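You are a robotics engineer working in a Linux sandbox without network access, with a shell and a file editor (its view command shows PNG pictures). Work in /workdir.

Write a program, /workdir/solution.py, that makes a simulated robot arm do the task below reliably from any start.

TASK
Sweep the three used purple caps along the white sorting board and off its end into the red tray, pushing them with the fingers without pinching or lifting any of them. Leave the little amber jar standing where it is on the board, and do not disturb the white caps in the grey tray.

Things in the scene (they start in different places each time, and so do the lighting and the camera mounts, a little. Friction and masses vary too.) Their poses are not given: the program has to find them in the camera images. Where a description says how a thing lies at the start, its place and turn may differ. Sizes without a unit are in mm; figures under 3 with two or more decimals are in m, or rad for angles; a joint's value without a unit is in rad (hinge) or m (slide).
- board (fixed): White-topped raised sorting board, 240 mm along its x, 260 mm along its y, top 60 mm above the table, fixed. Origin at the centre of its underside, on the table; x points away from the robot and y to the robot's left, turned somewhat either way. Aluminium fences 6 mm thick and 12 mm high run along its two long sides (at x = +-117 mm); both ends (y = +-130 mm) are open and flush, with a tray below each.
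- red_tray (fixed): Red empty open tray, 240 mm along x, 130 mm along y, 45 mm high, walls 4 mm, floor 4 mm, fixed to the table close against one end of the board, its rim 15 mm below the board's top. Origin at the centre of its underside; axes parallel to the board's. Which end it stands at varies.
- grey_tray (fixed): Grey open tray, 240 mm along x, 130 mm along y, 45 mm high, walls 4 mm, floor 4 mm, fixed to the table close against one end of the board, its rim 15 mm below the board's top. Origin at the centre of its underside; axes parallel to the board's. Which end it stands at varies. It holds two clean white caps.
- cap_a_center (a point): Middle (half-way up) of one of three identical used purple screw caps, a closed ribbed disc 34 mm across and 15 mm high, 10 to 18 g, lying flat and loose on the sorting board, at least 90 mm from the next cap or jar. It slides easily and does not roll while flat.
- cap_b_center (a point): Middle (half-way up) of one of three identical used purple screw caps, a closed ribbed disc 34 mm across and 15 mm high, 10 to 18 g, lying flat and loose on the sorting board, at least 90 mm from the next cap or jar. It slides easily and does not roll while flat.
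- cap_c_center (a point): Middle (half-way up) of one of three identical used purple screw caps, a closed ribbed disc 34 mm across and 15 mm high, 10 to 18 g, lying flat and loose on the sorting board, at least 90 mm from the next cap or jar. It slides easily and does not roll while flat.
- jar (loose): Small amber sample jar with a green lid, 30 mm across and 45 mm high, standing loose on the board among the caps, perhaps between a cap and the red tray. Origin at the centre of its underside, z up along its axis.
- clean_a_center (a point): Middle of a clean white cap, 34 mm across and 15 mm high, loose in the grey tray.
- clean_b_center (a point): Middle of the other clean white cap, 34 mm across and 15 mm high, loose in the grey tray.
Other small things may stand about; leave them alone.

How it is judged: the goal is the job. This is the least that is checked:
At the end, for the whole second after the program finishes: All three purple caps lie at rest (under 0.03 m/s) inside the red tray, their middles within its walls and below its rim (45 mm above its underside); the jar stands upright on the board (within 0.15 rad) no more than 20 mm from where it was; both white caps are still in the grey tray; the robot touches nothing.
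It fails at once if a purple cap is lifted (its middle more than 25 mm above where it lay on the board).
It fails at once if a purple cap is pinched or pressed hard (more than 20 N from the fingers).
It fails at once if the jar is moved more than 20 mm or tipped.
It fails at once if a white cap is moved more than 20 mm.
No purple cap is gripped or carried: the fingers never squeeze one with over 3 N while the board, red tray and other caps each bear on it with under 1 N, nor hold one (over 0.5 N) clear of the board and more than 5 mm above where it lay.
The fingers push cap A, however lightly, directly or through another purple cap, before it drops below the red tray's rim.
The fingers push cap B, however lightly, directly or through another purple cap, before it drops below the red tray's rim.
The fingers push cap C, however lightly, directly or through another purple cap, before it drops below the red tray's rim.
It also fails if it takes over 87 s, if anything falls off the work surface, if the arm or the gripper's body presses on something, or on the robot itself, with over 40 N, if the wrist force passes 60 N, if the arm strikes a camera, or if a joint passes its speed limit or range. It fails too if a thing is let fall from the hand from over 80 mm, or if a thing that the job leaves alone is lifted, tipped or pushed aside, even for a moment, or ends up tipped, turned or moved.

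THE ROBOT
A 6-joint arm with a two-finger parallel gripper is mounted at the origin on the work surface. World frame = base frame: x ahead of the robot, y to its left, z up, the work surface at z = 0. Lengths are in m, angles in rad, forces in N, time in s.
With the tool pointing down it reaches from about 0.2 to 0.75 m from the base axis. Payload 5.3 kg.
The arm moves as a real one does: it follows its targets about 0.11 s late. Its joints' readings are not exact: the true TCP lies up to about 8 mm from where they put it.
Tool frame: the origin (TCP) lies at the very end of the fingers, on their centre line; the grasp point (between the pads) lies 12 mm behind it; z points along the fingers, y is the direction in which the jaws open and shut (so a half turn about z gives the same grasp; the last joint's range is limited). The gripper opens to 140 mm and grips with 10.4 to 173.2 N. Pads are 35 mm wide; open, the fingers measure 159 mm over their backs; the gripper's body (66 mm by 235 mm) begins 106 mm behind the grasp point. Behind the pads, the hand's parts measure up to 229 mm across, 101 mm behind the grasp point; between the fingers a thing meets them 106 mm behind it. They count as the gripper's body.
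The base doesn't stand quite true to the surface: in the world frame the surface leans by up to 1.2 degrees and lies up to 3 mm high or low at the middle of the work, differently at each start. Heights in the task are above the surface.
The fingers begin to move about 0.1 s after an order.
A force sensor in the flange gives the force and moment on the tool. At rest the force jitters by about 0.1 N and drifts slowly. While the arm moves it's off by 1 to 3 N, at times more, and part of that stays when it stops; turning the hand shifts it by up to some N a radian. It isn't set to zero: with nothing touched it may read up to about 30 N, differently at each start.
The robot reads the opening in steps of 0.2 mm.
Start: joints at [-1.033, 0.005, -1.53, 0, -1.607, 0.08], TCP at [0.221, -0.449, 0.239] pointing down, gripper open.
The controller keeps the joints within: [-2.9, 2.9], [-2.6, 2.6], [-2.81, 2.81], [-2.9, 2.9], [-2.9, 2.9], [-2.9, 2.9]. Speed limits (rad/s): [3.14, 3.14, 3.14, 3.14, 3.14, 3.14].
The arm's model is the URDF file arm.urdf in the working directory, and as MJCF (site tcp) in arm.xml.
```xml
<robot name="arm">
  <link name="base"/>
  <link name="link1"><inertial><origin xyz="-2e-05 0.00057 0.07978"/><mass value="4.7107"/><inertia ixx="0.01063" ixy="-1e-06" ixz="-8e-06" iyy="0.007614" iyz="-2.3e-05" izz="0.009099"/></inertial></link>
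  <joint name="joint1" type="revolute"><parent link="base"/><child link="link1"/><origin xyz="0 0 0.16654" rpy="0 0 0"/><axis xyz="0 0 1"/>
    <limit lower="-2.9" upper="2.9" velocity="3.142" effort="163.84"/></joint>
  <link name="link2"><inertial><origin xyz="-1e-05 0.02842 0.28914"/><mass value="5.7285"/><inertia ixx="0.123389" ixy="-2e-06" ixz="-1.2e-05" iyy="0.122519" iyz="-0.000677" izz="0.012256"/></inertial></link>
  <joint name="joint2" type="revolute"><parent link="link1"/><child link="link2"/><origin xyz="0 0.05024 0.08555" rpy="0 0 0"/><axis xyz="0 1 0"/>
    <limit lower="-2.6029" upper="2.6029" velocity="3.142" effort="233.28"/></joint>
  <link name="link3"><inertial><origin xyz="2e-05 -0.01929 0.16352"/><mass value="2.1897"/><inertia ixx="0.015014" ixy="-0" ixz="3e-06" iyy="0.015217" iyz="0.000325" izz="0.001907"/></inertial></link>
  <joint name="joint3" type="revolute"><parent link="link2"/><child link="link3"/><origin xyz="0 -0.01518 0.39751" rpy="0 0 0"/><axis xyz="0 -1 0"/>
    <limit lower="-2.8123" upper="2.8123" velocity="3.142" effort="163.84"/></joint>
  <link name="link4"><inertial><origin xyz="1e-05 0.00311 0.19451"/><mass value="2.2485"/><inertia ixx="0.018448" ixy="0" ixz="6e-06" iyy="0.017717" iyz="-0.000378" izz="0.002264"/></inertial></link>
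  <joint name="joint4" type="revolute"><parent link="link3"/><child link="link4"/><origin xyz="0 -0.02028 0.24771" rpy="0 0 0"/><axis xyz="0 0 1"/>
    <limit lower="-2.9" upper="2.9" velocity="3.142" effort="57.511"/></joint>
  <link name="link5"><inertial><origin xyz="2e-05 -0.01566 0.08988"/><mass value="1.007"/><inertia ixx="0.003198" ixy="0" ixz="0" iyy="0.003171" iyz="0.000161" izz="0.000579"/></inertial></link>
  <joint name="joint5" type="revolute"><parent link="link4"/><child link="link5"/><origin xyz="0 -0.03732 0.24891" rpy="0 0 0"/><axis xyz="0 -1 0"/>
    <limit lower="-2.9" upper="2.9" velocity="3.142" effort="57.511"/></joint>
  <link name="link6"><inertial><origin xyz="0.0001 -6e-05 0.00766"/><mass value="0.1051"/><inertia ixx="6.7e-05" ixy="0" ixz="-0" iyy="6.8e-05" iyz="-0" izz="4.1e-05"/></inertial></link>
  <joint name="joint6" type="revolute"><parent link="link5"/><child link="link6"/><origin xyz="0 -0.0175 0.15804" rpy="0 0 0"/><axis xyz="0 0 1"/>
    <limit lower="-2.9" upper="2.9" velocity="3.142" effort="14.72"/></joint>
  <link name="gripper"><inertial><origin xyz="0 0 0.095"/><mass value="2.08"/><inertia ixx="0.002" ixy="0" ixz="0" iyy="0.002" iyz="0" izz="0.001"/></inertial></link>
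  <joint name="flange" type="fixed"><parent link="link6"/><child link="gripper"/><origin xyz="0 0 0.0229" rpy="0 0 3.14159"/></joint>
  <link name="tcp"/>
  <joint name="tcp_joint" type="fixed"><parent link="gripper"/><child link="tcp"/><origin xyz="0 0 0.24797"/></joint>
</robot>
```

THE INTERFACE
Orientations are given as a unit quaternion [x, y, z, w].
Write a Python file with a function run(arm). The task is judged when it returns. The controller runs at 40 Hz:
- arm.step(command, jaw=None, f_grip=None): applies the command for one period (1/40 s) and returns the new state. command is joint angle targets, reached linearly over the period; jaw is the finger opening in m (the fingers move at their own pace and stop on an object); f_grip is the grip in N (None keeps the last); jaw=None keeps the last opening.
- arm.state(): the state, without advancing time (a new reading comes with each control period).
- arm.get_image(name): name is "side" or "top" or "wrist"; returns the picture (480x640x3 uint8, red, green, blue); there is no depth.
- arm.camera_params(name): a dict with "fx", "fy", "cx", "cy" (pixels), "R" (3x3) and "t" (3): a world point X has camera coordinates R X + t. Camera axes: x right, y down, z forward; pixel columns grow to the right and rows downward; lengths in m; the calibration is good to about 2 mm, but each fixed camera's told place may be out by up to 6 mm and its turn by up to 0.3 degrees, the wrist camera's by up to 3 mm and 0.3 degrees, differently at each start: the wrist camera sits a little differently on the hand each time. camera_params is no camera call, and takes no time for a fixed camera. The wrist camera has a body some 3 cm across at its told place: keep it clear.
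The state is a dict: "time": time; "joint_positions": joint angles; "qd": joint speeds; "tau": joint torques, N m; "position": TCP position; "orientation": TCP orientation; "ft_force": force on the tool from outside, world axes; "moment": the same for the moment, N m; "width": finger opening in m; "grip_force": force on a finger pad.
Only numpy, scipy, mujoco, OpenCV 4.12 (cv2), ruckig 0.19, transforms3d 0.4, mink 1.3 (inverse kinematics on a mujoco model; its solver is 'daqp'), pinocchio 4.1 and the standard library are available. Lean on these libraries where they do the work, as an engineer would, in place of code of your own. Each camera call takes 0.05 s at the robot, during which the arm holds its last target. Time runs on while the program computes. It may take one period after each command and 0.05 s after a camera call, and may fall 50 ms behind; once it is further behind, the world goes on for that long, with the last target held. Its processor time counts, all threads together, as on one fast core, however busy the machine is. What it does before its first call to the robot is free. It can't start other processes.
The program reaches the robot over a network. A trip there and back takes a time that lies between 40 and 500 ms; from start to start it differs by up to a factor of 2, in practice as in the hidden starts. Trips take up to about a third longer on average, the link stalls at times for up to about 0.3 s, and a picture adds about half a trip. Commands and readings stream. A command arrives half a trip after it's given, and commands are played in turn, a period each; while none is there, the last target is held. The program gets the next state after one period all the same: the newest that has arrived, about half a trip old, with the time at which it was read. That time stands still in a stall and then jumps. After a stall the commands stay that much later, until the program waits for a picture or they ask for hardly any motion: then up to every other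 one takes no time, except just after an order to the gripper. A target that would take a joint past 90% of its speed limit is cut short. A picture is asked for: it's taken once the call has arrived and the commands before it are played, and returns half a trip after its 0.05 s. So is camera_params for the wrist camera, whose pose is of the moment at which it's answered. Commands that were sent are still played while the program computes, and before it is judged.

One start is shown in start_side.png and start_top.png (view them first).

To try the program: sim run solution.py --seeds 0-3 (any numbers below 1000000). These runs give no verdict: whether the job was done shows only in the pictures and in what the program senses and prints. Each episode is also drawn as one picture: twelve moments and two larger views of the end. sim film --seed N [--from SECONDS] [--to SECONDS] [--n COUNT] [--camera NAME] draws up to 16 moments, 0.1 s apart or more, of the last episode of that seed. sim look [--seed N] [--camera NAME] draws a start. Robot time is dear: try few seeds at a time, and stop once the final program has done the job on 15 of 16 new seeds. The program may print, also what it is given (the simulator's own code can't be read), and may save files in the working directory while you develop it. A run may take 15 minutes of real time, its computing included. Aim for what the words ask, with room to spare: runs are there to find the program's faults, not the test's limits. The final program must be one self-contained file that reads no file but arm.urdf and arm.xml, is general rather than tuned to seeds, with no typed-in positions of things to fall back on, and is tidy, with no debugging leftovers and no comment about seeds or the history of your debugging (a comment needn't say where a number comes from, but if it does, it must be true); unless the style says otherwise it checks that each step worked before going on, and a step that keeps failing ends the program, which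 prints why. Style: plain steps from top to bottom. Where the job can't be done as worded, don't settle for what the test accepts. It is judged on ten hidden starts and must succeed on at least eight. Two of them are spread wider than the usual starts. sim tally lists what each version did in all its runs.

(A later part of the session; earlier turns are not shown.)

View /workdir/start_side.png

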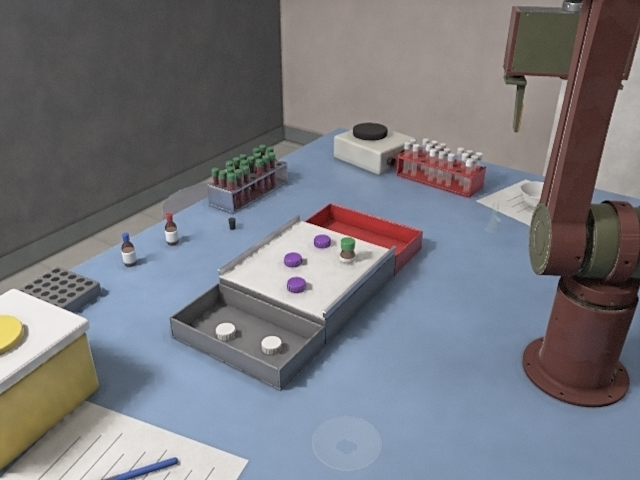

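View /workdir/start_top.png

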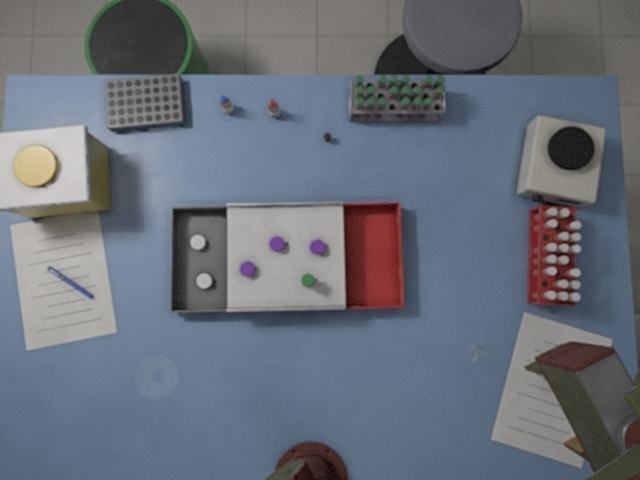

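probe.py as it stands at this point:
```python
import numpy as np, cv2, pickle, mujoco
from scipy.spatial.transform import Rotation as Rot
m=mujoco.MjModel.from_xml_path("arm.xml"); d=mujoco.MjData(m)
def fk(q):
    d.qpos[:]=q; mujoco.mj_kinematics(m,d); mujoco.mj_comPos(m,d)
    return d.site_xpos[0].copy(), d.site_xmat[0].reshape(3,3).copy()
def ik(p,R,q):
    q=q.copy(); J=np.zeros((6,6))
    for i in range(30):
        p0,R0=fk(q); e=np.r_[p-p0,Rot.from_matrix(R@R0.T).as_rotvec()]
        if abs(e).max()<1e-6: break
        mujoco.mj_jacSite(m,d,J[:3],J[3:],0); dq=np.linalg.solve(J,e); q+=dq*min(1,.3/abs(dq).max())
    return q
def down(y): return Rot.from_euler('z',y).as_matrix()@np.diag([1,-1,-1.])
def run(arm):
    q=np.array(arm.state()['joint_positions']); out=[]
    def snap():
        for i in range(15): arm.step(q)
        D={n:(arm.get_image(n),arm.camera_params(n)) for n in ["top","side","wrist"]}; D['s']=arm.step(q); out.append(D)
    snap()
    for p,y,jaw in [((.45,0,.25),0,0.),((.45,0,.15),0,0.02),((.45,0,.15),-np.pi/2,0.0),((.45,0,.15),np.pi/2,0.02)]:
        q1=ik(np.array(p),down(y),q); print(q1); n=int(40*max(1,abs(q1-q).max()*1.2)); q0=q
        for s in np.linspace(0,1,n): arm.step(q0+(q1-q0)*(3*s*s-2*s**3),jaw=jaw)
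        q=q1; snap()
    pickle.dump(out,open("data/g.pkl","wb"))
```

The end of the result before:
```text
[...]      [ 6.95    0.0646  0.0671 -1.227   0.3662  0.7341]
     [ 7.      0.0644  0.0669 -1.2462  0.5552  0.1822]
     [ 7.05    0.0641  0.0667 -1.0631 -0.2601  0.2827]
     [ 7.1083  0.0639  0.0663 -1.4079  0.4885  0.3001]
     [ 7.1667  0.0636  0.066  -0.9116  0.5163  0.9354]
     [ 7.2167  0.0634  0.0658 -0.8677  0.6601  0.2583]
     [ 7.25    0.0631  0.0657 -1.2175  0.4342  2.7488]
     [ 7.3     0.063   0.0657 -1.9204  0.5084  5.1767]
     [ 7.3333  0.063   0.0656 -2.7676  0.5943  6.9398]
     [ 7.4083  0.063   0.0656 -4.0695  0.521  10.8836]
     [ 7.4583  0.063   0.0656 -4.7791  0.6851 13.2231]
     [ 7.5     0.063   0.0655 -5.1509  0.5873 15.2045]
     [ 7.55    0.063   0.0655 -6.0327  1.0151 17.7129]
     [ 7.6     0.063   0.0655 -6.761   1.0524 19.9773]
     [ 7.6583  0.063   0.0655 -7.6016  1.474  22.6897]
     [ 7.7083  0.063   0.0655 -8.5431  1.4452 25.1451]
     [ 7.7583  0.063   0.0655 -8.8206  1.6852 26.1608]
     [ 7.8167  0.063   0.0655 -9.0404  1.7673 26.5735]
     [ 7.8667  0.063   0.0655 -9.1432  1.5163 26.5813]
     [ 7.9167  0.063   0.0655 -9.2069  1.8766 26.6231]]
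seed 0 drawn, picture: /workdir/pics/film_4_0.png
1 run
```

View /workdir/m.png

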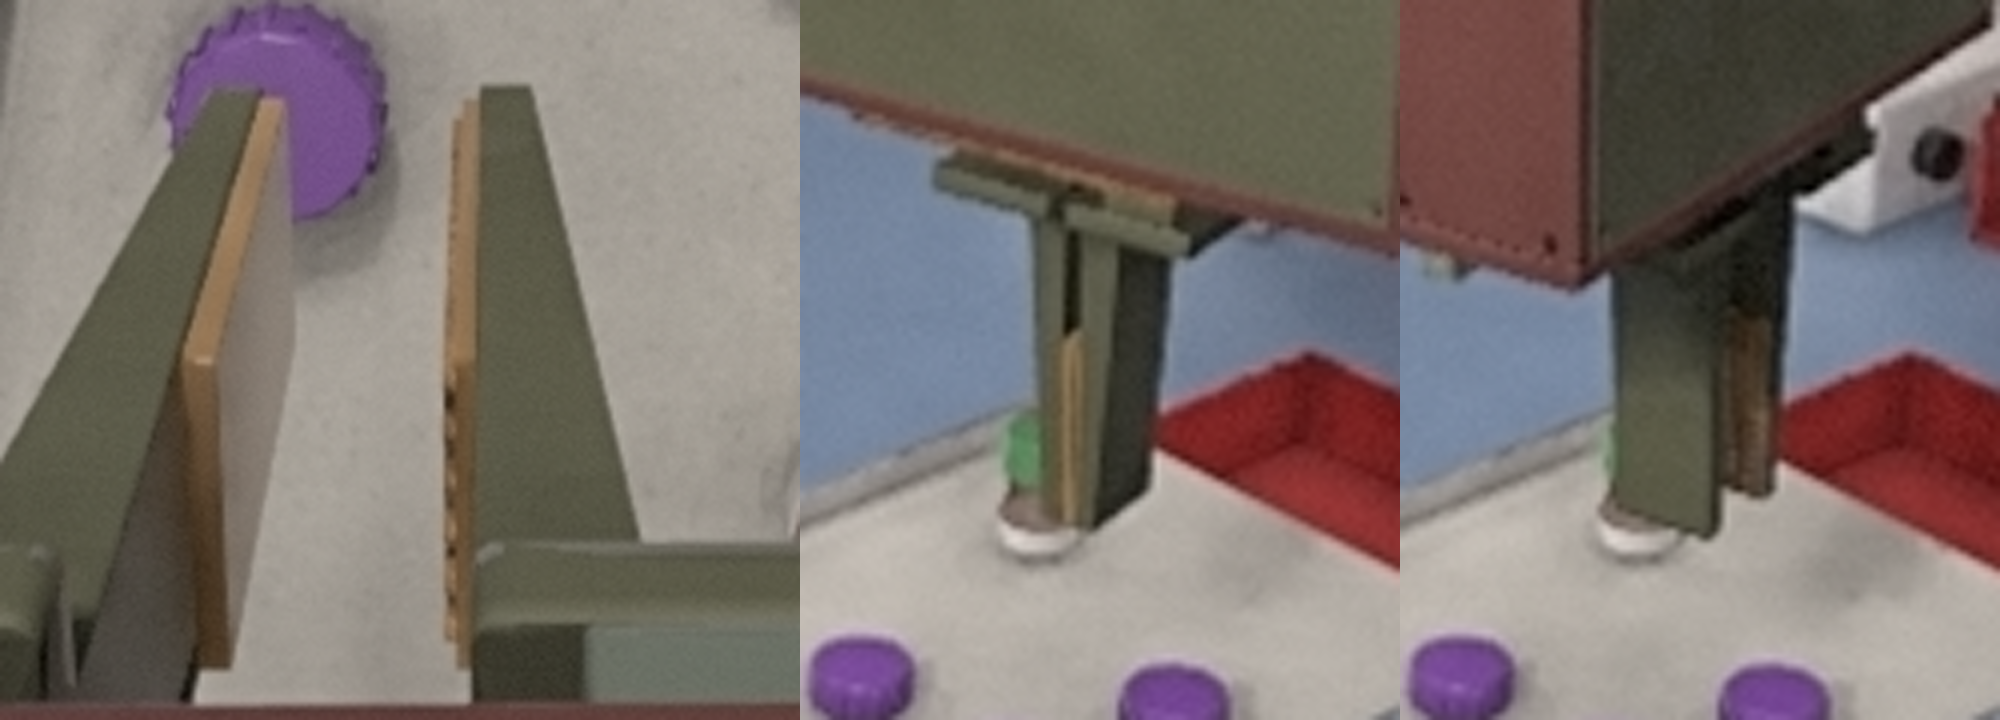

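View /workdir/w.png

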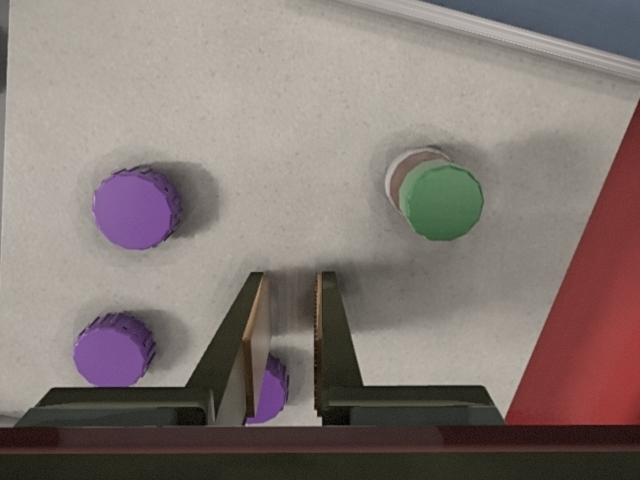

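```bash
cd /workdir; cat > solution.py <<'E'
"""Sweep the three purple caps off the sorting board into the red tray.

The fingers point down and stand a little apart, so that their two edges form a cradle
which keeps a cap centred without gripping it. Each cap is steered along a curve that
keeps the cap and the fingers clear of the jar, the other caps and the fences.

Board frame: origin in the middle of the board's top, x towards the red tray, z up.
A hand pose is (x, y, z, yaw) in the world frame. Units are m, rad, N and s.
"""
import itertools

import cv2
import mink
import mujoco
import numpy as np
import ruckig
from scipy.optimize import minimize
from scipy.spatial.distance import cdist
from scipy.spatial.transform import Rotation

PERIOD = 1 / 40
TIME_LIMIT = 87.0

# The scene.
BOARD_TOP = 0.060
HALF_LENGTH, HALF_WIDTH = 0.130, 0.120
FENCE = 0.114                  # from the board's centre line to a fence's inner face
TRAY_LENGTH, TRAY_FLOOR = 0.130, -0.056
CAP_COUNT, CAP_RADIUS, CAP_MIDDLE = 3, 0.017, 0.0075
JAR_RADIUS, LID_MIDDLE = 0.015, 0.040

# The fingers.
FINGER_HALF_WIDTH, FINGER_THICKNESS = 0.0175, 0.0095
CRADLE_GAP, NARROW_GAP = 0.020, 0.002
SEAT = FINGER_HALF_WIDTH + np.sqrt(CAP_RADIUS**2 - (CRADLE_GAP / 2)**2)  # TCP to cradled cap
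RUN_UP = 0.008                 # the fingers come down this far short of the cap
OVERRUN = 0.025                # a cap is steered this far past the board's end

# Heights of the fingertips above the board, and speeds.
PUSH_HEIGHT, TRAVEL_HEIGHT, SURVEY_HEIGHT = 0.005, 0.065, 0.220
PUSH_SPEED, LOWER_SPEED, TRAVEL_SPEED = 0.06, 0.12, 0.35
PUSH_TIME = 16.0               # allowance for one push and the look after it

# Room wanted round the jar, other caps and the fences, and the least share of it accepted.
JAR_ROOM, CAP_ROOM, FENCE_ROOM = 0.025, 0.018, 0.016
LEAST_ROOM = 0.25

# Colours as (hue, hue tolerance, least saturation) on OpenCV's scales.
PURPLE, GREEN, RED = (138, 15, 70), (65, 22, 60), (0, 10, 120)
PIXEL, PLAN_SIZE = 0.001, 900  # plan views: metres per pixel, pixels per side


class Failure(Exception):
    """A step did not work; the message says why."""


def unit(angle):
    return np.stack([np.cos(angle), np.sin(angle)], axis=-1)


def wrap(angle):
    return (angle + np.pi) % (2 * np.pi) - np.pi


class Board:
    """Where the board is: its middle, the heading to the red tray and the slope of its top."""

    def __init__(self, x, y, yaw):
        self.origin = np.array([x, y, BOARD_TOP])
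        self.yaw = yaw
        self.axes = Rotation.from_euler("z", yaw).as_matrix()

    def point(self, xy, height):
        xy = np.asarray(xy)
        return self.origin + xy @ self.axes[:, :2].T + [0, 0, height]

    def shift(self, xy):
        self.origin = self.point(xy, 0)

    def crosswise_yaw(self):
        """The hand yaw that points across the board, away from the robot."""
        return self.yaw - np.copysign(np.pi / 2, self.yaw)


# ---------------------------------------------------------------- moving

class Hand:
    """Moves the downward-pointing hand and takes pictures with its camera."""

    def __init__(self, arm):
        self.arm = arm
        self.ik = mink.Configuration(mujoco.MjModel.from_xml_path("arm.xml"))
        self.task = mink.FrameTask("tcp", "site", position_cost=1.0, orientation_cost=1.0)
        self.camera = arm.camera_params("wrist")
        self.state = arm.state()
        self.ik.update(np.array(self.state["joint_positions"]))
        position, turn = self.measured()
        self.pose = np.r_[position, np.arctan2(turn[1, 0], turn[0, 0])]
        self.jaw = NARROW_GAP
        # Camera coordinates of a point X in the tool frame are mount_R X + mount_t.
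        self.mount_R = self.camera["R"] @ turn
        self.mount_t = self.camera["R"] @ position + self.camera["t"]

    def measured(self):
        return (np.array(self.state["position"]),
                Rotation.from_quat(self.state["orientation"]).as_matrix())

    def force(self):
        """The force in the tool frame, in which the sensor's offset hardly changes."""
        return self.measured()[1].T @ self.state["ft_force"]

    def step(self, pose):
        self.pose = np.array(pose)
        turn = mink.SO3.from_rpy_radians(np.pi, 0, pose[3])
        self.task.set_target(mink.SE3.from_rotation_and_translation(turn, self.pose[:3]))
        for _ in range(2):
            velocity = mink.solve_ik(self.ik, [self.task], PERIOD, "daqp", damping=1e-8)
            self.ik.integrate_inplace(velocity, PERIOD)
        self.state = self.arm.step(self.ik.q, jaw=self.jaw, f_grip=10.4)

    def hold(self, seconds):
        for _ in range(round(seconds / PERIOD)):
            self.step(self.pose)

    def follow(self, poses, speed, force_limit=np.inf):
        """Move through the poses. Returns False if it stopped because the force changed."""
        poses = np.vstack([self.pose, poses])
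        lever = [1, 1, 1, speed / 1.8]  # keeps the hand's turning under 1.8 rad/s
        along = np.r_[0, np.cumsum(np.linalg.norm(np.diff(poses, axis=0) * lever, axis=1))]
        move, profile = ruckig.InputParameter(1), ruckig.Trajectory(1)
        move.current_position, move.target_position = [0.0], [along[-1]]
        move.max_velocity, move.max_acceleration, move.max_jerk = [speed], [4 * speed], [40 * speed]
        ruckig.Ruckig(1).calculate(move, profile)
        free = self.force()
        for time in np.arange(PERIOD, profile.duration + PERIOD, PERIOD):
            distance = profile.at_time(min(time, profile.duration))[0][0]
            self.step([np.interp(distance, along, column) for column in poses.T])
            if np.linalg.norm(self.force() - free) > force_limit:
                return False
        return True

    def move(self, position, yaw, speed=TRAVEL_SPEED):
        self.follow([np.r_[position, yaw]], speed)

    def rise(self, board):
        """Go straight up until the fingers are clear of everything on the board."""
        height = max(self.pose[2], board.origin[2] + TRAVEL_HEIGHT)
        self.move([*self.pose[:2], height], self.pose[3])

    def feel_down(self, depth):
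        """Creep down by at most depth. Returns the height of contact, or None.

        The target never leads the newest reading by more than 2 mm, which bounds the
        contact force however late the readings are."""
        for _ in range(round(2.0 / PERIOD)):
            self.step(self.pose)
            if abs(self.state["position"][2] - self.pose[2]) < 0.0004:
                break
        self.hold(0.1)
        free, lowest = self.state["ft_force"][2], self.pose[2] - depth
        for _ in range(round(12.0 / PERIOD)):
            reading = self.state["position"][2]
            if self.state["ft_force"][2] - free > 7.0:
                return reading
            if reading < lowest:
                break
            height = max(self.pose[2] - 0.006 * PERIOD, reading - 0.002)
            self.step([*self.pose[:2], height, self.pose[3]])
        return None

    def picture(self):
        """A wrist picture taken at rest, with the hand's position and turn."""
        self.hold(0.3)
        image = self.arm.get_image("wrist")
        self.step(self.pose)
        return (image, *self.measured())

    def view(self, picture):
        """The image of a wrist picture and the camera's parameters for it."""
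        image, position, turn = picture
        R = self.mount_R @ turn.T
        return image, dict(self.camera, R=R, t=self.mount_t - R @ position)


# ---------------------------------------------------------------- seeing

def intrinsics(camera):
    return np.array([[camera["fx"], 0, camera["cx"]], [0, camera["fy"], camera["cy"]], [0, 0, 1]])


def plan_view(view, board, height):
    """The image as seen from straight above, true to scale at a height over the board."""
    image, camera = view
    corner = board.point([-PIXEL * PLAN_SIZE / 2] * 2, height)
    plane = np.c_[camera["R"] @ board.axes[:, :2] * PIXEL, camera["R"] @ corner + camera["t"]]
    return cv2.warpPerspective(image, intrinsics(camera) @ plane, (PLAN_SIZE, PLAN_SIZE),
                               flags=cv2.INTER_LINEAR | cv2.WARP_INVERSE_MAP)


def blobs(view, board, height, colour, least_area):
    """Patches of a colour, each as an array of points in the board frame."""
    hue, tolerance, saturation = colour
    hsv = cv2.cvtColor(cv2.blur(plan_view(view, board, height), (3, 3)), cv2.COLOR_RGB2HSV)
    hues = np.abs((np.arange(256) - hue + 90) % 180 - 90) <= tolerance
    mask = hues[hsv[..., 0]] & (hsv[..., 1] >= saturation) & (hsv[..., 2] >= 35)
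    mask = cv2.morphologyEx(mask.astype(np.uint8), cv2.MORPH_OPEN, np.ones((3, 3), np.uint8))
    count, labels, stats, _ = cv2.connectedComponentsWithStats(mask)
    found = []
    for label in range(1, count):
        left, top, width, rows, area = stats[label]
        if area * PIXEL**2 >= least_area:
            inside = np.argwhere(labels[top:top + rows, left:left + width] == label)
            found.append((inside[:, ::-1] + [left, top] - PLAN_SIZE / 2) * PIXEL)
    return found


def find_caps(view, board, height=CAP_MIDDLE):
    """Middles of the purple caps; a patch of several touching caps is split."""
    cap_area = np.pi * CAP_RADIUS**2
    caps = []
    for blob in blobs(view, board, height, PURPLE, 0.2 * cap_area):
        count = max(1, int(len(blob) * PIXEL**2 / cap_area + 0.3))
        _, _, middles = cv2.kmeans(blob.astype(np.float32), count, None,
                                   (cv2.TERM_CRITERIA_MAX_ITER, 10, 0), 2, cv2.KMEANS_PP_CENTERS)
        caps.extend(middles)
    return np.array(caps, float).reshape(-1, 2)


def on_board(points):
    return (np.abs(points) < [HALF_LENGTH, HALF_WIDTH]).all(axis=-1)


def find_things(view, board):
    """The caps on the board and the jar."""
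    caps = find_caps(view, board)
    lids = [blob for blob in blobs(view, board, LID_MIDDLE, GREEN, JAR_RADIUS**2)
            if on_board(blob.mean(axis=0))]
    if not lids:
        raise Failure("the jar is not to be seen on the board")
    return caps[on_board(caps)], max(lids, key=len).mean(axis=0)


def find_caps_in_tray(view, board):
    caps = find_caps(view, board, TRAY_FLOOR + CAP_MIDDLE)
    middle = [HALF_LENGTH + TRAY_LENGTH / 2, 0]
    return caps[(np.abs(caps - middle) < [TRAY_LENGTH / 2, HALF_WIDTH]).all(axis=1)]


def find_board(view):
    """Guess the board from the red tray beside the caps, then fit its white outline."""
    camera = view[1]
    eye, sight = -camera["R"].T @ camera["t"], camera["R"][2]
    table = Board(*(eye + sight * (BOARD_TOP - eye[2]) / sight[2])[:2], 0.0)
    caps = find_caps(view, table)
    reds = blobs(view, table, -0.015, RED, HALF_WIDTH * TRAY_LENGTH)
    if not len(caps) or not reds:
        raise Failure("the purple caps and the red tray are not to be seen")
    among_caps = np.median(caps, axis=0)
    tray = min(reds, key=lambda blob: np.linalg.norm(blob.mean(axis=0) - among_caps))
    box = cv2.boxPoints(cv2.minAreaRect(tray.astype(np.float32))).astype(float)
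    tray_middle = box.mean(axis=0)
    ahead = min(box[1] - box[0], box[2] - box[1], key=np.linalg.norm)
    ahead *= np.sign(ahead @ (tray_middle - among_caps)) / np.linalg.norm(ahead)
    guess = [*(tray_middle - ahead * (HALF_LENGTH + TRAY_LENGTH / 2)), np.arctan2(ahead[1], ahead[0])]

    whiteness = plan_view(view, table, 0.004).min(axis=2).astype(np.float32)
    whiteness = cv2.GaussianBlur(whiteness, (0, 0), 2.0)
    spread = np.linspace(-0.9, 0.9, 25)
    sides = np.array([[(sign, s) if end else (s, sign) for s in spread]
                      for end in (True, False) for sign in (1, -1)])
    outward = np.trunc(sides) * 0.003
    sides = sides * [HALF_LENGTH, HALF_WIDTH]

    def contrast(x, y, yaw):
        """How much whiter it is just inside than just outside each of the four sides."""
        points = Board(x, y, yaw).point(np.vstack([sides - outward, sides + outward]), 0)
        pixels = (points[..., :2] / PIXEL + PLAN_SIZE / 2).astype(np.float32)
        values = cv2.remap(whiteness, pixels, None, cv2.INTER_LINEAR).mean(axis=1)
        return values[:4] - values[4:]

    simplex = np.vstack([guess, guess + np.diag([0.005, 0.005, 0.03])])
    x, y, yaw = minimize(lambda pose: -contrast(*pose).sum(), guess, method="Nelder-Mead",
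                         options={"initial_simplex": simplex, "xatol": 2e-4, "fatol": 0.1}).x
    if contrast(x, y, yaw).mean() < 15:
        raise Failure("there is no white board beside the red tray")
    return Board(*table.point([x, y], 0)[:2], wrap(yaw))


def align_board(board, view, caps, jar):
    """Shift the board so that the view shows the caps and the jar at their places on it."""
    seen_caps, seen_jar = find_things(view, board)
    if len(seen_caps) != len(caps):
        raise Failure(f"the wrist camera sees {len(seen_caps)} caps on the board, not {len(caps)}")
    board.shift(np.vstack([seen_caps, seen_jar]).mean(axis=0) - np.vstack([caps, jar]).mean(axis=0))


def correct_camera_mount(hand):
    """Shift the wrist camera's place to agree with where it sees the fingertips.

    The fingers must be nearly shut, with bare board in front of them."""
    image = hand.picture()[0]
    tip = hand.mount_R @ [FINGER_HALF_WIDTH, 0, 0] + hand.mount_t
    expected = (intrinsics(hand.camera) @ tip)[:2] / tip[2]
    left, top = np.round(expected).astype(int) - [40, 16]
    patch = cv2.blur(np.ascontiguousarray(image[top:top + 40, left:left + 80, 2]), (3, 3))
    dark = cv2.threshold(patch, 0, 1, cv2.THRESH_BINARY_INV | cv2.THRESH_OTSU)[1]
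    row = np.argmax(dark.sum(axis=1) > 12)
    columns = np.flatnonzero(dark[row + 2:row + 4].any(axis=0))
    if not 2 < row < 34 or not len(columns):
        raise Failure("the fingertips are not where the wrist camera should see them")
    seen = np.array([left + (columns[0] + columns[-1]) / 2, top + row - 0.5])
    hand.mount_t[:2] += (seen - expected) * tip[2] / hand.camera["fx"]


# ---------------------------------------------------------------- planning

def finger_room(tcp, heading, gap, caps, jar):
    """The share of the wanted room that the fingers have, for arrays of places and headings."""
    cos, sin = np.cos(heading), np.sin(heading)
    half_span = gap / 2 + FINGER_THICKNESS

    def distance(point):
        dx, dy = point[0] - tcp[..., 0], point[1] - tcp[..., 1]
        return np.hypot(np.maximum(np.abs(dx * cos + dy * sin) - FINGER_HALF_WIDTH, 0),
                        np.maximum(np.abs(dy * cos - dx * sin) - half_span, 0))

    outermost = np.abs(tcp[..., 1]) + FINGER_HALF_WIDTH * np.abs(sin) + half_span * np.abs(cos)
    rooms = [(FENCE - outermost) / FENCE_ROOM, (distance(jar) - JAR_RADIUS) / JAR_ROOM]
    rooms += [(distance(cap) - CAP_RADIUS) / CAP_ROOM for cap in caps]
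    return np.min(rooms, axis=0)


def touch_spots(caps, jar):
    """Three bare spots far apart on the board."""
    grid = np.array(list(itertools.product(np.linspace(-0.112, 0.112, 29), np.linspace(-0.07, 0.07, 29))))
    room = np.minimum(finger_room(grid, np.pi / 2, NARROW_GAP, caps, jar), 1.2)
    return [grid[np.argmax(room - 4 * np.linalg.norm(grid - wanted, axis=1))]
            for wanted in ([0.112, -0.07], [0.112, 0.07], [-0.112, 0.0])]


def cap_curves(cap, shapes, samples):
    """Bezier curves from a cap to the board's end: the cap's places and headings on each."""
    first, last, exit_y, lead_out, lead_in = shapes.T
    end = np.c_[np.full(len(shapes), max(HALF_LENGTH, cap[0] + 0.02)), exit_y]
    reach = np.linalg.norm(end - cap, axis=1)
    controls = np.stack([np.broadcast_to(cap, end.shape), cap + (lead_out * reach)[:, None] * unit(first),
                         end - (lead_in * reach)[:, None] * unit(last), end], axis=1)
    s = np.linspace(0, 1, samples)
    places = np.c_[(1 - s)**3, 3 * s * (1 - s)**2, 3 * s**2 * (1 - s), s**3] @ controls
    tangents = np.c_[(1 - s)**2, 2 * s * (1 - s), s**2] @ np.diff(controls, axis=1)
    headings = np.arctan2(tangents[..., 1], tangents[..., 0])
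    before, beyond = cap - RUN_UP * unit(first), end + OVERRUN * unit(last)
    return (np.concatenate([before[:, None], places, beyond[:, None]], axis=1),
            np.c_[first, headings, last])


def plan_push(caps, jar, in_tray):
    """Choose the cap and the curve with the most room and the least turning.

    Returns the cap, the TCP's places and headings in the board frame, and the room."""
    shapes = np.array(list(itertools.product(
        np.radians(np.arange(-90, 91, 10)), np.radians([-30, -15, 0, 15, 30]),
        np.linspace(-0.08, 0.08, 11), [0.2, 0.35, 0.55], [0.3, 0.55, 0.8])))
    plans = []
    for index, cap in enumerate(caps):
        others = np.delete(caps, index, axis=0)
        places, headings = cap_curves(cap, shapes, 20)
        steps = np.linalg.norm(np.diff(places, axis=1), axis=2)
        turns = np.abs(np.diff(headings, axis=1))
        gentle = (turns < steps / 0.015).all(axis=1)  # no bend tighter than 15 mm
        places, headings = places[gentle], headings[gentle]

        rooms = [finger_room(places - SEAT * unit(headings), headings, CRADLE_GAP, others, jar),
                 (np.linalg.norm(places - jar, axis=2) - CAP_RADIUS - JAR_RADIUS) / JAR_ROOM,
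                 (FENCE - CAP_RADIUS - np.abs(places[..., 1])) / FENCE_ROOM + LEAST_ROOM]
        rooms += [(np.linalg.norm(places - other, axis=2) - 2 * CAP_RADIUS) / CAP_ROOM + LEAST_ROOM
                  for other in others]
        room = np.min(rooms, axis=(0, 2))
        drop = places[:, -1] + 0.015 * unit(headings[:, -1])
        crowding = np.maximum(1 - cdist(drop, in_tray) / 0.045, 0).sum(axis=1)
        score = (np.minimum(room, 1) - 0.06 * turns[gentle].sum(axis=1) - steps[gentle].sum(axis=1)
                 - 0.1 * np.abs(headings[:, -1]) - 0.15 * crowding)
        best = np.argmax(score - (room < LEAST_ROOM))
        plans.append((score[best] - (room[best] < LEAST_ROOM), room[best], cap, shapes[gentle][[best]]))

    _, room, cap, shape = max(plans, key=lambda plan: plan[0])
    if room < LEAST_ROOM:
        raise Failure("no cap can be pushed without coming too near the jar, a fence or another cap")
    places, headings = (array[0] for array in cap_curves(cap, shape, 80))
    return cap, places - SEAT * unit(headings), headings, room


# ---------------------------------------------------------------- the steps

def retry(step, *arguments):
    """Carry out a step that only looks, up to three times."""
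    for _ in range(2):
        try:
            return step(*arguments)
        except Failure as failure:
            print(f"Looking again: {failure}")
    return step(*arguments)


def look_from_top(arm):
    """The board, and the places of the caps and the jar on it."""
    view = arm.get_image("top"), arm.camera_params("top")
    board = find_board(view)
    caps, jar = find_things(view, board)
    if len(caps) != CAP_COUNT:
        raise Failure(f"the top camera sees {len(caps)} caps on the board, not {CAP_COUNT}")
    return board, caps, jar


def go_to_survey(hand, board):
    """Hold the wrist camera where it sees the whole board and the red tray."""
    yaw = board.crosswise_yaw()
    hand.move(board.point([0.06, 0], SURVEY_HEIGHT) - np.r_[0.055 * unit(yaw), 0], yaw)


def first_survey(hand, board, caps, jar):
    picture = hand.picture()
    align_board(board, hand.view(picture), caps, jar)
    return picture


def feel_board(hand, board, caps, jar):
    """Touch the board at three spots to learn the height and slope of its top."""
    spots, heights, yaw = touch_spots(caps, jar), [], board.crosswise_yaw()
    for spot in spots:
        margin = 0.009 if heights else 0.016
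        hand.move(board.point(spot, TRAVEL_HEIGHT), yaw)
        hand.move(board.point(spot, margin), yaw, 2 * LOWER_SPEED)
        height = hand.feel_down(2 * margin)
        if height is None:
            raise Failure("the fingers did not meet the board where it should be")
        heights.append(height)
        board.origin[2] = np.mean(heights)
        if len(heights) == len(spots):
            hand.move([*hand.pose[:2], height + PUSH_HEIGHT], yaw)
            retry(correct_camera_mount, hand)
        hand.rise(board)
    *slope, level = np.linalg.solve(np.c_[spots, np.ones(3)], heights)
    if np.linalg.norm(slope) > np.radians(3.5):
        raise Failure("the three touches do not lie on a nearly level board")
    board.origin[2], board.axes[2, :2] = level, slope


def aim_at_cap(hand, board, cap):
    """How far the cap, seen from close by, lies from where it was thought to be."""
    offsets = find_caps(hand.view(hand.picture()), board) - cap
    near = offsets[np.linalg.norm(offsets, axis=1) < 0.015]
    if len(near) != 1:
        raise Failure("the cap is not in front of the fingers")
    return near[0]


def push_cap(hand, board, cap, places, headings):
    """Come down behind the cap and steer it off the board's end."""
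    # Either edge of the fingers can push: take the one that twists the wrist less.
    yaws = board.yaw + headings
    bearing = np.arctan2(board.origin[1], board.origin[0])
    yaws -= np.pi * np.round(((yaws.max() + yaws.min()) / 2 - bearing) / np.pi)

    hand.jaw = CRADLE_GAP
    hand.move(board.point(cap - (SEAT + RUN_UP) * unit(yaws[0] - board.yaw), TRAVEL_HEIGHT), yaws[0])
    places = places + retry(aim_at_cap, hand, board, cap)
    hand.move(board.point(places[0], TRAVEL_HEIGHT), yaws[0])
    poses = np.c_[board.point(places, PUSH_HEIGHT), yaws]
    if not (hand.follow(poses[:1], LOWER_SPEED, force_limit=12.0)
            and hand.follow(poses[1:], PUSH_SPEED, force_limit=12.0)):
        print("The fingers met resistance; the push was broken off")
    hand.rise(board)


def survey(hand, board, jar):
    """The caps on the board and in the tray, after checking that the jar has stayed put."""
    view = hand.view(hand.picture())
    caps, seen_jar = find_things(view, board)
    if np.linalg.norm(seen_jar - jar) > 0.010:
        raise Failure("the jar has moved")
    return caps, find_caps_in_tray(view, board)


def wait_until_still(hand, board, jar, in_tray):
    """Watch the tray until two pictures in a row show all the caps at the same places."""
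    while hand.state["time"] < TIME_LIMIT - 4:
        before, in_tray = in_tray, retry(survey, hand, board, jar)[1]
        if len(before) and len(in_tray) and cdist(in_tray, before).min(axis=1).max() < 0.002:
            return in_tray
    raise Failure("the caps were not seen to come to rest in the tray in time")


def sweep(hand, board, caps, jar):
    # 1. Line the top camera's map up with the wrist camera, which moves with the fingers.
    go_to_survey(hand, board)
    picture = retry(first_survey, hand, board, caps, jar)

    # 2. Feel the board's top, and measure the same picture again with that knowledge.
    feel_board(hand, board, caps, jar)
    view = hand.view(picture)
    align_board(board, view, caps, jar)
    caps, jar = find_things(view, board)
    in_tray = np.empty((0, 2))

    # 3. Push one cap at a time, looking after each push.
    misses = 0
    while len(caps):
        if misses == 3:
            raise Failure("three pushes have left their cap on the board")
        if hand.state["time"] > TIME_LIMIT - PUSH_TIME:
            raise Failure(f"no time is left for the last {len(caps)} cap(s)")
        cap, places, headings, room = plan_push(caps, jar, in_tray)
        push_cap(hand, board, cap, places, headings)
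        go_to_survey(hand, board)
        before = len(caps)
        caps, in_tray = retry(survey, hand, board, jar)
        misses += len(caps) >= before
        print(f"{hand.state['time']:.1f} s: {len(caps)} on the board, {len(in_tray)} in the red tray")

    # 4. Make sure that all the caps lie still in the tray.
    in_tray = wait_until_still(hand, board, jar, in_tray)
    if len(in_tray) != CAP_COUNT:
        raise Failure(f"the board is clear, but {len(in_tray)} caps can be made out in the red tray")


def run(arm):
    hand, board = Hand(arm), None
    try:
        board, caps, jar = retry(look_from_top, arm)
        sweep(hand, board, caps, jar)
        print("Done: the three caps lie in the red tray and the jar stands where it was")
    except Failure as failure:
        print(f"Stopped: {failure}")
        if board is not None:
            hand.rise(board)
E
cat > off.py <<'E'
import pickle,cv2,numpy as np,time,glob
import solution as S
o=pickle.load(open('data/g.pkl','rb')); cam=o[0]['top'][1]
views=[pickle.load(open(f,'rb'))['top'] for f in glob.glob('data/p_*')]+[(cv2.imread('pics/look_%d.png'%i)[...,::-1].copy(),cam) for i in range(2,11)]+[(cv2.imread('start_top.png')[...,::-1].copy(),cam)]
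T=[]
for v in views:
    t=time.time(); b=S.find_board(v); c,j=S.find_things(v,b); print(b.origin.round(3),round(b.yaw,2),(c*1e3).round().tolist(),(j*1e3).round(),round(time.time()-t,2))
    p=S.plan_view(v,b,0.004); cv2.rectangle(p,(320,330),(580,570),(0,255,0),1)
    for q in [*c,j]: cv2.circle(p,tuple(int(round(x)) for x in q*1e3+450),17,(255,255,0),1)
    T.append(p[300:600,270:740])
cv2.imwrite('m.png',np.vstack([np.hstack(T[i:i+3]) for i in range(0,12,3)])[...,::-1])
E
python3 off.py
cat > offplan.py <<'E'
import numpy as np,time,sys
import solution as S
from scipy.spatial.distance import pdist
rng=np.random.default_rng(0)
for X,Y,D in [(.085,.07,.06),(.10,.085,.055)]:
  R=[];ts=[]
  for k in range(150):
    while 1:
        P=rng.uniform(-1,1,(4,2))*[X,Y]
        if pdist(P).min()>D: break
    caps,jar=P[:3],P[3]; tray=np.empty((0,2)); r=9
    sp=np.array(S.touch_spots(caps,jar)); sr=S.finger_room(sp,np.pi/2,.002,caps,jar).min(); area=abs(np.linalg.det(np.c_[sp,np.ones(3)]))/2
    try:
      while len(caps):
        t=time.time(); c,p,h,room=S.plan_push(caps,jar,tray); ts.append(time.time()-t); r=min(r,room)
        tray=np.vstack([tray,p[-1]+.045*S.unit(h[-1])]); caps=caps[np.linalg.norm(caps-c,axis=1)>0]
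    except S.Failure: r=-1; print((caps*1e3).round().tolist(),(jar*1e3).round())
    R.append((r,sr,area))
  print(np.percentile(R,[0,2,5,10,25,50],axis=0).round(3),np.mean(ts),max(ts))
E
python3 offplan.py
```

View /workdir/m.png

```text
[0.486 0.135 0.06 ] -1.34 [[-81.0, -65.0], [91.0, -27.0], [87.0, 38.0]] [-59.  49.] 0.17
[ 0.49  -0.039  0.06 ] -1.82 [[-3.0, -64.0], [-71.0, -59.0], [-68.0, 14.0]] [49. 52.] 0.17
[0.51  0.028 0.06 ] -1.56 [[38.0, -24.0], [-50.0, 26.0], [48.0, 61.0]] [-63. -55.] 0.18
[ 0.552 -0.054  0.06 ] -1.81 [[-84.0, -4.0], [90.0, 10.0], [-60.0, 59.0]] [ 67. -46.] 0.2
[ 0.603 -0.028  0.06 ] 1.47 [[-39.0, -47.0], [-95.0, -20.0], [-20.0, 14.0]] [66. 46.] 0.2
[ 0.547 -0.038  0.06 ] 1.49 [[77.0, -68.0], [-35.0, -55.0], [23.0, 25.0]] [-52.  61.] 0.18
[0.492 0.098 0.06 ] -1.74 [[36.0, -18.0], [-64.0, 34.0], [2.0, 35.0]] [61. 55.] 0.1
[ 0.604 -0.001  0.06 ] 1.68 [[88.0, -39.0], [13.0, 11.0], [-57.0, 15.0]] [-64. -46.] 0.11
[0.517 0.022 0.06 ] 1.73 [[60.0, -50.0], [42.0, 13.0], [-51.0, 36.0]] [-55. -60.] 0.12
[ 0.63  -0.046  0.06 ] -1.79 [[77.0, -60.0], [-57.0, -43.0], [29.0, -2.0]] [66. 47.] 0.17
[ 0.494 -0.065  0.06 ] 1.33 [[35.0, -13.0], [-79.0, 14.0], [83.0, 55.0]] [-65. -53.] 0.19
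[0.501 0.063 0.06 ] -1.56 [[-84.0, -28.0], [71.0, 16.0], [-18.0, 26.0]] [ 49. -57.] 0.18
[[0.371 0.873 0.   ]
 [0.432 0.927 0.006]
 [0.532 1.015 0.006]
 [0.654 1.093 0.007]
 [0.873 1.191 0.011]
 [1.004 1.254 0.016]] 0.13240016990237766 0.368851900100708
[[86.0, -81.0]] [ 25. -75.]
[[-34.0, 82.0]] [96. 58.]
[[-6.0, -79.0]] [ 53. -74.]
[[-86.0, 71.0]] [-13.  52.]
[[36.0, 75.0]] [-30.  56.]
[[-10.0, 85.0]] [95. 51.]
[[-11.0, -69.0]] [-69. -77.]
[[81.0, -70.0]] [ 17. -52.]
[[-31.0, 80.0], [-83.0, 56.0]] [-22.  21.]
[[-34.0, -81.0]] [ 67. -76.]
[[-1.     0.794  0.002]
 [-1.     0.984  0.004]
 [-1.     1.082  0.006]
 [ 0.355  1.137  0.006]
 [ 0.63   1.202  0.01 ]
 [ 0.905  1.271  0.013]] 0.14746922566841839 0.4095919132232666
```

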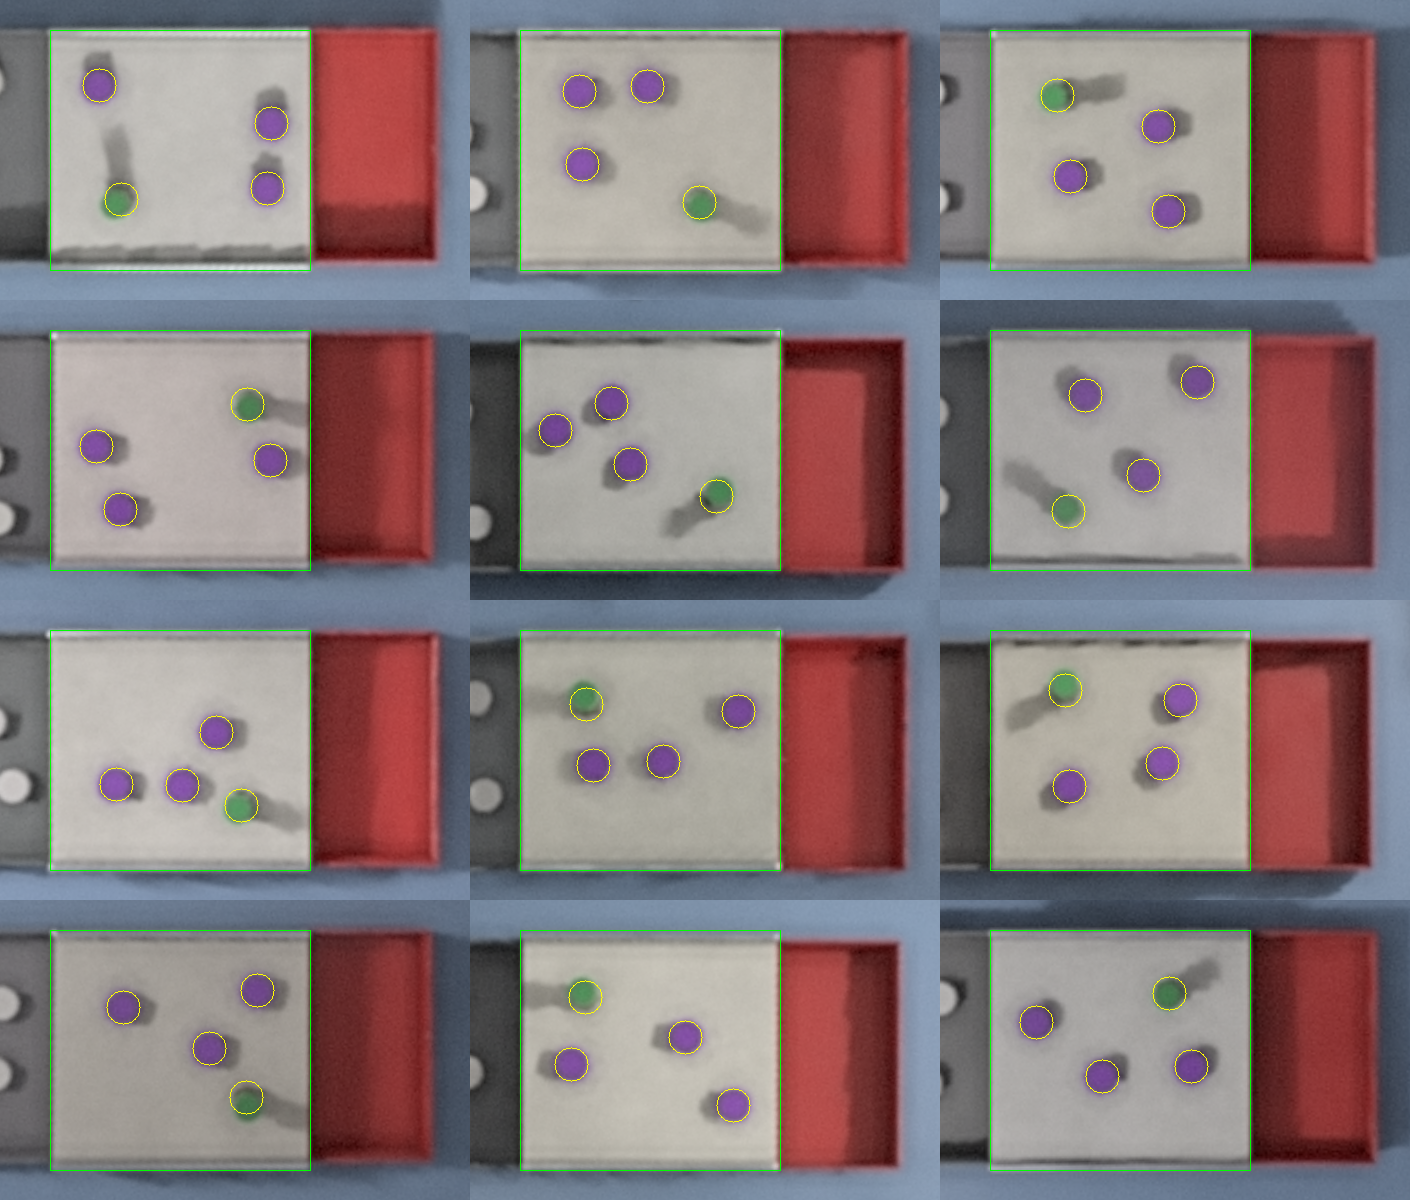

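```bash
cd /workdir; python3 - <<'E'
s=open('solution.py').read()
a=s.index('def touch_spots'); b=s.index('def cap_curves')
s=s[:a]+'''def touch_spots(caps, jar):
    """Three bare spots that span the largest triangle on the board."""
    grid = np.array(list(itertools.product(np.linspace(-0.116, 0.116, 59), np.linspace(-0.08, 0.08, 41))))
    bare = grid[finger_room(grid, np.pi / 2, NARROW_GAP, caps, jar) > 0.9]
    corners = bare[ConvexHull(bare).vertices]
    return np.array(max(itertools.combinations(corners, 3),
                        key=lambda spots: abs(np.linalg.det(np.c_[spots, np.ones(3)]))))


'''+s[b:]
s=s.replace("from scipy.spatial.distance","from scipy.spatial import ConvexHull\nfrom scipy.spatial.distance")
open('solution.py','w').write(s)
s=open('offplan.py').read()
s=s.replace("[(.085,.07,.06),(.10,.085,.055)]","[(.095,.07,.06),(.10,.08,.058)]").replace("        if pdist","        P[3]=rng.choice([-1,1],2)*rng.uniform([.04,.04],[.075,.065])\n        if pdist").replace('150','250')
open('offplan.py','w').write(s)
E
python3 offplan.py
cat > mkdbg.py <<'E'
s=open('solution.py').read()
s+='''

import pickle as _p
_L=[]
_run=run; _pic=Hand.picture; _plan=plan_push; _aim=aim_at_cap; _ccm=correct_camera_mount; _fb=feel_board; _fol=Hand.follow
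def _picture(self):
    r=_pic(self); _L.append(r[0]); return r
Hand.picture=_picture
def plan_push(c,j,t):
    r=_plan(c,j,t); print(' plan',(r[0]*1e3).round(),'jar',(j*1e3).round(),'room %.2f'%r[3],'head',np.degrees([r[2][0],r[2].min(),r[2].max()]).round(),'end',(r[1][-1]*1e3).round(),'tray',(t*1e3).round().tolist()); return r
def aim_at_cap(h,b,c):
    r=_aim(h,b,c); print('  aim',(r*1e3).round(1)); return r
def correct_camera_mount(h):
    t=h.mount_t.copy(); _ccm(h); print(' mount',((h.mount_t-t)*1e3).round(1))
def feel_board(h,b,c,j):
    t=h.state['time']; _fb(h,b,c,j); print(' feel %.1f-%.1f'%(t,h.state['time']),b.origin.round(4),b.axes[2,:2].round(4))
def run(arm):
    try: _run(arm)
    finally:
        _p.dump(_L,open('data/r_%d.pkl'%(int(_L[0].sum())%1000000),'wb')); print('id',int(_L[0].sum())%1000000)
'''
open('dbg.py','w').write(s)
E
python3 mkdbg.py; sim run dbg.py --seeds 0-1
```

```text
[[14.0, -68.0]] [ 73. -62.]
[[-1.     0.901  0.014]
 [ 0.43   0.905  0.016]
 [ 0.591  0.916  0.016]
 [ 0.746  0.931  0.019]
 [ 0.964  0.97   0.019]
 [ 1.013  1.031  0.019]] 0.13487752034603673 0.3945028781890869
[[-14.0, 69.0]] [41. 48.]
[[17.0, 77.0]] [-44.  52.]
[[-12.0, -79.0]] [-74. -58.]
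[[-0.0, -74.0]] [ 57. -54.]
[[0.0, 73.0]] [-59.  46.]
[[8.0, 69.0]] [72. 47.]
[[-3.0, -66.0], [-72.0, -77.0]] [ 73. -43.]
[[14.0, 75.0]] [73. 51.]
[[20.0, -74.0]] [ 72. -44.]
[[-27.0, -75.0]] [ 42. -62.]
[[-1.     0.9    0.014]
 [-1.     0.902  0.015]
 [ 0.313  0.912  0.016]
 [ 0.523  0.923  0.019]
 [ 0.846  0.963  0.019]
 [ 0.992  1.031  0.019]] 0.12042511396704894 0.3925931453704834
seed 0: ran (28.62 s, 0.35 s of it while the program computed)
  peaks (forces smoothed over 0.04 s; joint_speed as a share of its limit): {'wrist_N': 22.52, 'joint_speed': 0.37}
  printed:
     mount [11.  -3.1  0. ]
     feel 3.4-22.6 [ 0.4881 -0.0341  0.0656] [-0.0108 -0.0014]
     plan [-69.  13.] jar [49. 54.] room 1.09 head [-10. -11.   0.] end [124. -16.] tray []
    Looking again: the cap is not in front of the fingers
    Looking again: the cap is not in front of the fingers
    Stopped: the cap is not in front of the fingers
    id 67293
seed 1: ran (25.07 s, 0.1 s of it while the program computed)
  peaks (forces smoothed over 0.04 s; joint_speed as a share of its limit): {'wrist_N': 22.53, 'joint_speed': 0.26}
  printed:
    Looking again: the fingertips are not where the wrist camera should see them
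    Looking again: the fingertips are not where the wrist camera should see them
    Stopped: the fingertips are not where the wrist camera should see them
    id 303623
seed 0 drawn, picture: /workdir/pics/film_6_0.png
seed 1 drawn, picture: /workdir/pics/film_6_1.png
2 run
```

```bash
cd /workdir; cat > show.py <<'E'
import pickle,sys,cv2,numpy as np
L=[i for a in sys.argv[1:] for i in pickle.load(open('data/r_%s.pkl'%a,'rb'))]
while len(L)%3: L.append(L[0]*0)
cv2.imwrite('m.png',np.vstack([np.hstack(L[i:i+3]) for i in range(0,len(L),3)])[...,::-1])
E
python3 show.py 67293 303623
```

View /workdir/m.png

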